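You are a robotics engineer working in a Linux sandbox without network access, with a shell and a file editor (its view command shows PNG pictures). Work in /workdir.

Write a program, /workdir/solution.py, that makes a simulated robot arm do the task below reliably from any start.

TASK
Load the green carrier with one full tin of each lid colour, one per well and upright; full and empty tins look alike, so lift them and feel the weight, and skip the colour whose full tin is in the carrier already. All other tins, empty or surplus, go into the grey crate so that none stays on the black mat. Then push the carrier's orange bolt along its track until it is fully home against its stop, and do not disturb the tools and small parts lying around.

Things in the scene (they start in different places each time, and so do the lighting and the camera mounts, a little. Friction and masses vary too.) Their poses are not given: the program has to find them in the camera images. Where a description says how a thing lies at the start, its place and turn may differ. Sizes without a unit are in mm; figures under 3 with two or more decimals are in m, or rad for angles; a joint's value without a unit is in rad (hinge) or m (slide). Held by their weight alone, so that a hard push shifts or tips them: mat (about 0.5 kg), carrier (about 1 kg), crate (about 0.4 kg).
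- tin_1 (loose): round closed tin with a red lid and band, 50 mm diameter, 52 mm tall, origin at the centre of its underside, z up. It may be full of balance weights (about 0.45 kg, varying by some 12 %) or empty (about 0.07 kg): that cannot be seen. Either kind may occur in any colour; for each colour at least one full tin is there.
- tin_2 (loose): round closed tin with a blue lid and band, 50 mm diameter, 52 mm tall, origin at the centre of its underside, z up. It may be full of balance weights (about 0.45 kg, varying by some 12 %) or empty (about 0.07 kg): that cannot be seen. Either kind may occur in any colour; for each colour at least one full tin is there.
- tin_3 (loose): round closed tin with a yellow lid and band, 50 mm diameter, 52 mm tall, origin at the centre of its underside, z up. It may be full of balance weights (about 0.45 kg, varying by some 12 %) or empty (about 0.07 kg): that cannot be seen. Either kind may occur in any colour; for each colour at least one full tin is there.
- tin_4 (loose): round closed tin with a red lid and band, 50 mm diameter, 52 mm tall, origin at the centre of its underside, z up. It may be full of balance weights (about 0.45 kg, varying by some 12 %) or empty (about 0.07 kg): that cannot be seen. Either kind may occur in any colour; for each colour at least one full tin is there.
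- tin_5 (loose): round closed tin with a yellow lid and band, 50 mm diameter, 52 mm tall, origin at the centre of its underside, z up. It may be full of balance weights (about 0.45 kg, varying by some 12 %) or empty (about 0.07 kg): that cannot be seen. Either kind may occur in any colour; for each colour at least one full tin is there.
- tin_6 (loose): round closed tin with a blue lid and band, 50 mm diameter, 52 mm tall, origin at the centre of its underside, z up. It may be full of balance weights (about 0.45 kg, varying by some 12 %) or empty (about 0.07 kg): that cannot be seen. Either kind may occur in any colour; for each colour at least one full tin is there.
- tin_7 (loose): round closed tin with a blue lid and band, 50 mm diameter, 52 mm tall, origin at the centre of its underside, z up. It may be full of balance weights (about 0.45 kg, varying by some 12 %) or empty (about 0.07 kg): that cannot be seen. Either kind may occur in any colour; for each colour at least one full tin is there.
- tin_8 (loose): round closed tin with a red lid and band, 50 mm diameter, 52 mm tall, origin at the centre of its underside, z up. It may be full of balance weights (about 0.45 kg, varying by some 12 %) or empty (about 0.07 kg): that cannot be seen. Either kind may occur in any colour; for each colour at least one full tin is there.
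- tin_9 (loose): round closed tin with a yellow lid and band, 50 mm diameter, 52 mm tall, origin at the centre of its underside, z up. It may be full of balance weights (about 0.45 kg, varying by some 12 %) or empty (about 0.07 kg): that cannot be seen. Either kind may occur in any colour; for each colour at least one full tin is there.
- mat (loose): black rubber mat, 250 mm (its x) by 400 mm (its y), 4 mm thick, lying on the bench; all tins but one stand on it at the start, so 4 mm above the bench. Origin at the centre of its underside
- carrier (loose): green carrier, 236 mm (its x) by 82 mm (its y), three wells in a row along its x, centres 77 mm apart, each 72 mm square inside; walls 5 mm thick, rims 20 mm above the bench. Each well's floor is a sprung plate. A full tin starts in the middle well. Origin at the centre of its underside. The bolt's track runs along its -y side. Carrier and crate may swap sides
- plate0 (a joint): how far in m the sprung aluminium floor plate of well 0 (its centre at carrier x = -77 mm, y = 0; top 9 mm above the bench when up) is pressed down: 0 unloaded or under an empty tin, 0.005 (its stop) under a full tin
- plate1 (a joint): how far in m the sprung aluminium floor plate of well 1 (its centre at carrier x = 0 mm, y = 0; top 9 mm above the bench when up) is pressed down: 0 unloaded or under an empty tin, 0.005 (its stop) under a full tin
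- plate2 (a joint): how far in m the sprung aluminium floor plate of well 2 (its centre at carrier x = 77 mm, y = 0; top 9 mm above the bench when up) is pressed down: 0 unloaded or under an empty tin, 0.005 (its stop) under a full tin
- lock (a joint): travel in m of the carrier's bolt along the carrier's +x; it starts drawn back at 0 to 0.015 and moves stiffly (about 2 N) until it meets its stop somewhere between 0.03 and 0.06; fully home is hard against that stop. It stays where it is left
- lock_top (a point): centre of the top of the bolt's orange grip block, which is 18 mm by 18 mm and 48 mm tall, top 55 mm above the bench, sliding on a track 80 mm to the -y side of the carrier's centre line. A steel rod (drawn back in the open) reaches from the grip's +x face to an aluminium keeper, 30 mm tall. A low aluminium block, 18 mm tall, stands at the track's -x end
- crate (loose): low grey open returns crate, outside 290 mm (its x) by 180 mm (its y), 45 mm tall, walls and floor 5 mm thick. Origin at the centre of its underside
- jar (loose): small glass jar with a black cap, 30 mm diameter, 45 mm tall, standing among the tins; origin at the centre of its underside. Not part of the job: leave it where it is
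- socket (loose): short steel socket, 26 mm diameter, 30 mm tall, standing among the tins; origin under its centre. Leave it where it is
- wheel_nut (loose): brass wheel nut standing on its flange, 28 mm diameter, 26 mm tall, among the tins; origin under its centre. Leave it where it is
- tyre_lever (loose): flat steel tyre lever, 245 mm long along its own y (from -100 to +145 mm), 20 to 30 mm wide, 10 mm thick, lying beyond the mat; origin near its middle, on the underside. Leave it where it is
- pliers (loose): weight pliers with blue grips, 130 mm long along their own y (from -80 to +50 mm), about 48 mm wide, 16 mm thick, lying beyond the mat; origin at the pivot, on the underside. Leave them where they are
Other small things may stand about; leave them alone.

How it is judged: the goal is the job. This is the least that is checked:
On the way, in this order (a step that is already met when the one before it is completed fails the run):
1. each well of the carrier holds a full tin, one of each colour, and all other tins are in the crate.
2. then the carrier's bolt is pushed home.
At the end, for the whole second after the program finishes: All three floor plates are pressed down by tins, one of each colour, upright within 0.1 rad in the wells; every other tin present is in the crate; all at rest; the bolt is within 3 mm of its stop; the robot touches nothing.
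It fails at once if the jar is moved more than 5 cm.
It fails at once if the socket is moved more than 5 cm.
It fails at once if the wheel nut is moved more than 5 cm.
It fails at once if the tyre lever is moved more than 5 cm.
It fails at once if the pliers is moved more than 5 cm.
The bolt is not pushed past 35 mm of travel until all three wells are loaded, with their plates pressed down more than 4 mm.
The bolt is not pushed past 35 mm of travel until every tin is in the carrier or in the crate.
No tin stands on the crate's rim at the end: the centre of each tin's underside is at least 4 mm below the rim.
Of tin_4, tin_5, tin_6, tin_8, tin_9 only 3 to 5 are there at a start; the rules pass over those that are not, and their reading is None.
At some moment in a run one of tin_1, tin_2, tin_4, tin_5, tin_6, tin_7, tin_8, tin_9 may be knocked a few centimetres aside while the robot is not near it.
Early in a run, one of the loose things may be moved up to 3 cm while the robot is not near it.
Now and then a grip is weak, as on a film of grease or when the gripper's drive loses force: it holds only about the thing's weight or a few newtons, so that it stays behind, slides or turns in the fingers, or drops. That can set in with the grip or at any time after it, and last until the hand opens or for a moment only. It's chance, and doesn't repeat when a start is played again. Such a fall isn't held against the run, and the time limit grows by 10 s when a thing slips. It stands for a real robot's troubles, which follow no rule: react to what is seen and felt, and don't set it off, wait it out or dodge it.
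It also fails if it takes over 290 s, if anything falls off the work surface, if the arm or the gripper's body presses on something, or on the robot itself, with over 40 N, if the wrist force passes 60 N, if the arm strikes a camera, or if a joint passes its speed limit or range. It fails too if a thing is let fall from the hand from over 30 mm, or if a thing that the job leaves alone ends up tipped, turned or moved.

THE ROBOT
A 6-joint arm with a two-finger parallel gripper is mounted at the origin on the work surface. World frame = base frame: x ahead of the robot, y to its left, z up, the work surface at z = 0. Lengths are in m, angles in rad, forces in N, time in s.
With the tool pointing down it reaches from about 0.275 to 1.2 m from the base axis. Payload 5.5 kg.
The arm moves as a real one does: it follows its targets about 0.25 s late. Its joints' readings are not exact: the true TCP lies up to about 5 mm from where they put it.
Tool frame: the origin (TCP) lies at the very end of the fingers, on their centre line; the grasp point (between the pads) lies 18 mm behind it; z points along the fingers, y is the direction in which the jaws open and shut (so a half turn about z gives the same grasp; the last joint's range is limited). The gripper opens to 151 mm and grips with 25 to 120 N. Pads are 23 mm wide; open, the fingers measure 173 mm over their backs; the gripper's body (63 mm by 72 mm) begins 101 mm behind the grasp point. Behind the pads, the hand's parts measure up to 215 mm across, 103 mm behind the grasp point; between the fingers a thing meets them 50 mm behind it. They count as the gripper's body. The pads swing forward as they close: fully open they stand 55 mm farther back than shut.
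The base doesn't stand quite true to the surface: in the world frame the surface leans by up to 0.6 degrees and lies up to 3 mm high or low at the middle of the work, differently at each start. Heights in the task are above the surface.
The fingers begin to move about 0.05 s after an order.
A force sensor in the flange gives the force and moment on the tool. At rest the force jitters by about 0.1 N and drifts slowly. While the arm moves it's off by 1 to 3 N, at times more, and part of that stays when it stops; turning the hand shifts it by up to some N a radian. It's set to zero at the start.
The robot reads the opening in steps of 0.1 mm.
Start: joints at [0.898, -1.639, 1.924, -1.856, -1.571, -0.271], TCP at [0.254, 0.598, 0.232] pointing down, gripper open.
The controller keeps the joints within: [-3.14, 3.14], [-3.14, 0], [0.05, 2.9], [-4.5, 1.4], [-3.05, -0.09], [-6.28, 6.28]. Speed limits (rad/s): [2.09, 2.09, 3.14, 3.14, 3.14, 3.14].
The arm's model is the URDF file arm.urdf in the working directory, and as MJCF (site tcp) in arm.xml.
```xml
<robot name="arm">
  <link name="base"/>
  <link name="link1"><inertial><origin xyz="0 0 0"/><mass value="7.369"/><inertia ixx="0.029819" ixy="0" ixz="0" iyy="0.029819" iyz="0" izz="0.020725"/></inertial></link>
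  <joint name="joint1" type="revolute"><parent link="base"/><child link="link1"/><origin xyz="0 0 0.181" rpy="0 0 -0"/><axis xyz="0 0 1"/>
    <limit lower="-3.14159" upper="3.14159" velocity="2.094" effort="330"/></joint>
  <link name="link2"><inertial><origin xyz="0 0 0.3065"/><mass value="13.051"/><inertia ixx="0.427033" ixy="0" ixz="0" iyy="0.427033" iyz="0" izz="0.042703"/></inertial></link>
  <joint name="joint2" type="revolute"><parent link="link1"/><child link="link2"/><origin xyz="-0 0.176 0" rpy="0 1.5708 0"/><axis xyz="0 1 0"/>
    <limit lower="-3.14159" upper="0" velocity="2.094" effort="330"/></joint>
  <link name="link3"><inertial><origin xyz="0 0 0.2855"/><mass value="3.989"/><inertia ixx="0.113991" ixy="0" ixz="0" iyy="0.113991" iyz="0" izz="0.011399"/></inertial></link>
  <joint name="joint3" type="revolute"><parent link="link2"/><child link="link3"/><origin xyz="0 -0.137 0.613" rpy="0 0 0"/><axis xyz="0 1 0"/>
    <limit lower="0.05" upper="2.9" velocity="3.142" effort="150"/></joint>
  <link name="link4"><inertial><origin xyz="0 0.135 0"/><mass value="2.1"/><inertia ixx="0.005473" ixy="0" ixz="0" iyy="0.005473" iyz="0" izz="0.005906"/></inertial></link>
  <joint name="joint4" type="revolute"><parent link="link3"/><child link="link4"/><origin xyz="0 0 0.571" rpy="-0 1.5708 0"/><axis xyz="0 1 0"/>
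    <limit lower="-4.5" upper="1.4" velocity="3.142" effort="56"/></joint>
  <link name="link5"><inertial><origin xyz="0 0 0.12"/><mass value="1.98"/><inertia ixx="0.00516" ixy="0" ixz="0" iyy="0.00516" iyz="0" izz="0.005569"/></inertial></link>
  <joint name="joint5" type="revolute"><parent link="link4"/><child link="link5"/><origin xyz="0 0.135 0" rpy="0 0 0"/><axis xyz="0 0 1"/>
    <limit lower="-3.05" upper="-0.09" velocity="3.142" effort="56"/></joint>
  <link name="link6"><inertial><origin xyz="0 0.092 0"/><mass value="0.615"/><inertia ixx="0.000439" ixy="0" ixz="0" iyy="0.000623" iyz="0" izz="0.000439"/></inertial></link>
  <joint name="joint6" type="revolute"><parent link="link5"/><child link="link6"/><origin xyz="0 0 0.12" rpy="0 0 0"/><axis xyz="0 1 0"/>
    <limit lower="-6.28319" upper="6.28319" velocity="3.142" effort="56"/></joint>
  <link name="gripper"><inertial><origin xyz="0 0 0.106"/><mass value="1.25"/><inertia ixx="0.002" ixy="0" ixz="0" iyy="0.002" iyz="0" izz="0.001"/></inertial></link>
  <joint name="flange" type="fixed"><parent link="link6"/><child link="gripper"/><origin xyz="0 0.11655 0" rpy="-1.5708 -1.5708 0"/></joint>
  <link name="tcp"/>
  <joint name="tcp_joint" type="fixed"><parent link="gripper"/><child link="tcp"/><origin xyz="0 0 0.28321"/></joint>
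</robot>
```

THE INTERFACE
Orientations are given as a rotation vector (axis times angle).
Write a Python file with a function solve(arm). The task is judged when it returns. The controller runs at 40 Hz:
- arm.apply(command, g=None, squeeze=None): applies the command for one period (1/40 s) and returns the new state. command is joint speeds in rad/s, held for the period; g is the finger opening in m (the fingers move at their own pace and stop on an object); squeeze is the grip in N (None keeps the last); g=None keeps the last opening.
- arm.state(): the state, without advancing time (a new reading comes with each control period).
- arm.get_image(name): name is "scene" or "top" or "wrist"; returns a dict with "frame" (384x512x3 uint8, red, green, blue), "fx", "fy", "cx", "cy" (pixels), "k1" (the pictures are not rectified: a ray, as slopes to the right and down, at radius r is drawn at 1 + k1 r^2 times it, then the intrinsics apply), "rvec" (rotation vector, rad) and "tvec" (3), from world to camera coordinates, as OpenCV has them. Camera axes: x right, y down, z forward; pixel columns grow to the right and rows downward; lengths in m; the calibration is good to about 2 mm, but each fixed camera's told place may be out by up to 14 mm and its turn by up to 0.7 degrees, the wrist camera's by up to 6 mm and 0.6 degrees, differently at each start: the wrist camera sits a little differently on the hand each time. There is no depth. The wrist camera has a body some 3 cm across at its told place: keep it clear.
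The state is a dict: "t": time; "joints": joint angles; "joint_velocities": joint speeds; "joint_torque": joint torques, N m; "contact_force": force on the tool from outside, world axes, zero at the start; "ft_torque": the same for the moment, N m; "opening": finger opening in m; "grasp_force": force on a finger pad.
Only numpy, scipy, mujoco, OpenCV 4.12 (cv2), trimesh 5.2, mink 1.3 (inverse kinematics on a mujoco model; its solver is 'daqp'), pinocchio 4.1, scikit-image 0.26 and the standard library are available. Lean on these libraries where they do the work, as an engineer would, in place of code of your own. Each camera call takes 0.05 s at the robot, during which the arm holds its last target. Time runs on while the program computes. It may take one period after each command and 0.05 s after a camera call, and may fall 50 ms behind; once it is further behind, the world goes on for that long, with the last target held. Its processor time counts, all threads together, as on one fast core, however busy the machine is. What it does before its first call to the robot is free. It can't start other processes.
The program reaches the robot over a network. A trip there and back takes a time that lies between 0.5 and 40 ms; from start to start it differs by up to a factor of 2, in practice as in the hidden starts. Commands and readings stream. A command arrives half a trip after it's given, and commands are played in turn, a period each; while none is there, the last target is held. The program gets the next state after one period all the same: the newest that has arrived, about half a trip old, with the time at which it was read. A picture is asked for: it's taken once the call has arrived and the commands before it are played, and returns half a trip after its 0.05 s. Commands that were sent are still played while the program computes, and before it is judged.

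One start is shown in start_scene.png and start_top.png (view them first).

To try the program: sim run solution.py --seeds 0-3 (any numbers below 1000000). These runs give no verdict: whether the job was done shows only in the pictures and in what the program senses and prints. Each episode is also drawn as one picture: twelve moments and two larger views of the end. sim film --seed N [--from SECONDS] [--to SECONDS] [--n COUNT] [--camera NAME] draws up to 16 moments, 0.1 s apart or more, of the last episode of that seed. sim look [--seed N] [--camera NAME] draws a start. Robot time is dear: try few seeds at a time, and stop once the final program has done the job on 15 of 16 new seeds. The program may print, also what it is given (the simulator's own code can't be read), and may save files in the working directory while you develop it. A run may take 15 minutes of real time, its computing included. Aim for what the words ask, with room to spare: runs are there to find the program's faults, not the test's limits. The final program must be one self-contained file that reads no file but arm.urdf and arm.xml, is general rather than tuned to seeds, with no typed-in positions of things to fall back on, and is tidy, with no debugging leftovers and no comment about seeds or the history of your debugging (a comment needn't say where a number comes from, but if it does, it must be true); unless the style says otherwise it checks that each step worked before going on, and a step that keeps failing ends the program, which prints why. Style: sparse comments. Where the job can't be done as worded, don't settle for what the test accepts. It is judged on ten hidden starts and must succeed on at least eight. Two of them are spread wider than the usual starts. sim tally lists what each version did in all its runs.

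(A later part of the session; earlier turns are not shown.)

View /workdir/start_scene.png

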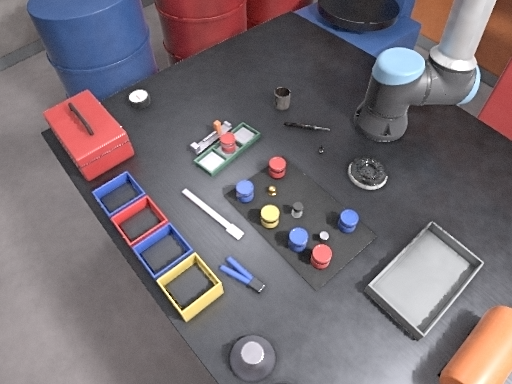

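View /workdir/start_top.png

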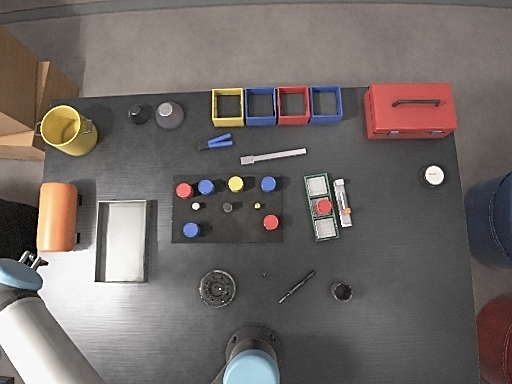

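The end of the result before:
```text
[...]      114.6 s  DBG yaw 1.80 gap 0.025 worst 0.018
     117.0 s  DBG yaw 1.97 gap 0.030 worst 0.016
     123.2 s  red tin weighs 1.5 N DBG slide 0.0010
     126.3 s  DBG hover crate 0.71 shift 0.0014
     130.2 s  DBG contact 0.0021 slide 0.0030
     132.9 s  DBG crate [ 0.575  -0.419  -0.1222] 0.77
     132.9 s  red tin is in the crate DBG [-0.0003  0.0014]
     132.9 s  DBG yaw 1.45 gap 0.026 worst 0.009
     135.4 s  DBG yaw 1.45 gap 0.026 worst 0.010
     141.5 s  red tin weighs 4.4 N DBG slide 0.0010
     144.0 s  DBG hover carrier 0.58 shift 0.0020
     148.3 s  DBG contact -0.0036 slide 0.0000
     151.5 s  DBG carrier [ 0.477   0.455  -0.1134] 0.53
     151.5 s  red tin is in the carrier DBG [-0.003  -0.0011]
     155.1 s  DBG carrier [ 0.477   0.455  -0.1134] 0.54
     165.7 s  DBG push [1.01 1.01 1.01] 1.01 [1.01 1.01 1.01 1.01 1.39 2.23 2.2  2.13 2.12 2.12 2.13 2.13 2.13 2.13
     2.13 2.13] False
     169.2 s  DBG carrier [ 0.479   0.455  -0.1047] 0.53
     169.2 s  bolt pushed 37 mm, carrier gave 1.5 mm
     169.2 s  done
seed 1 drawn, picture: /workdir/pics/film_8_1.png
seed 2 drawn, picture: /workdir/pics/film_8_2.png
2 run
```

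View /workdir/pics/film_8_1.png

View /workdir/pics/film_8_2.png

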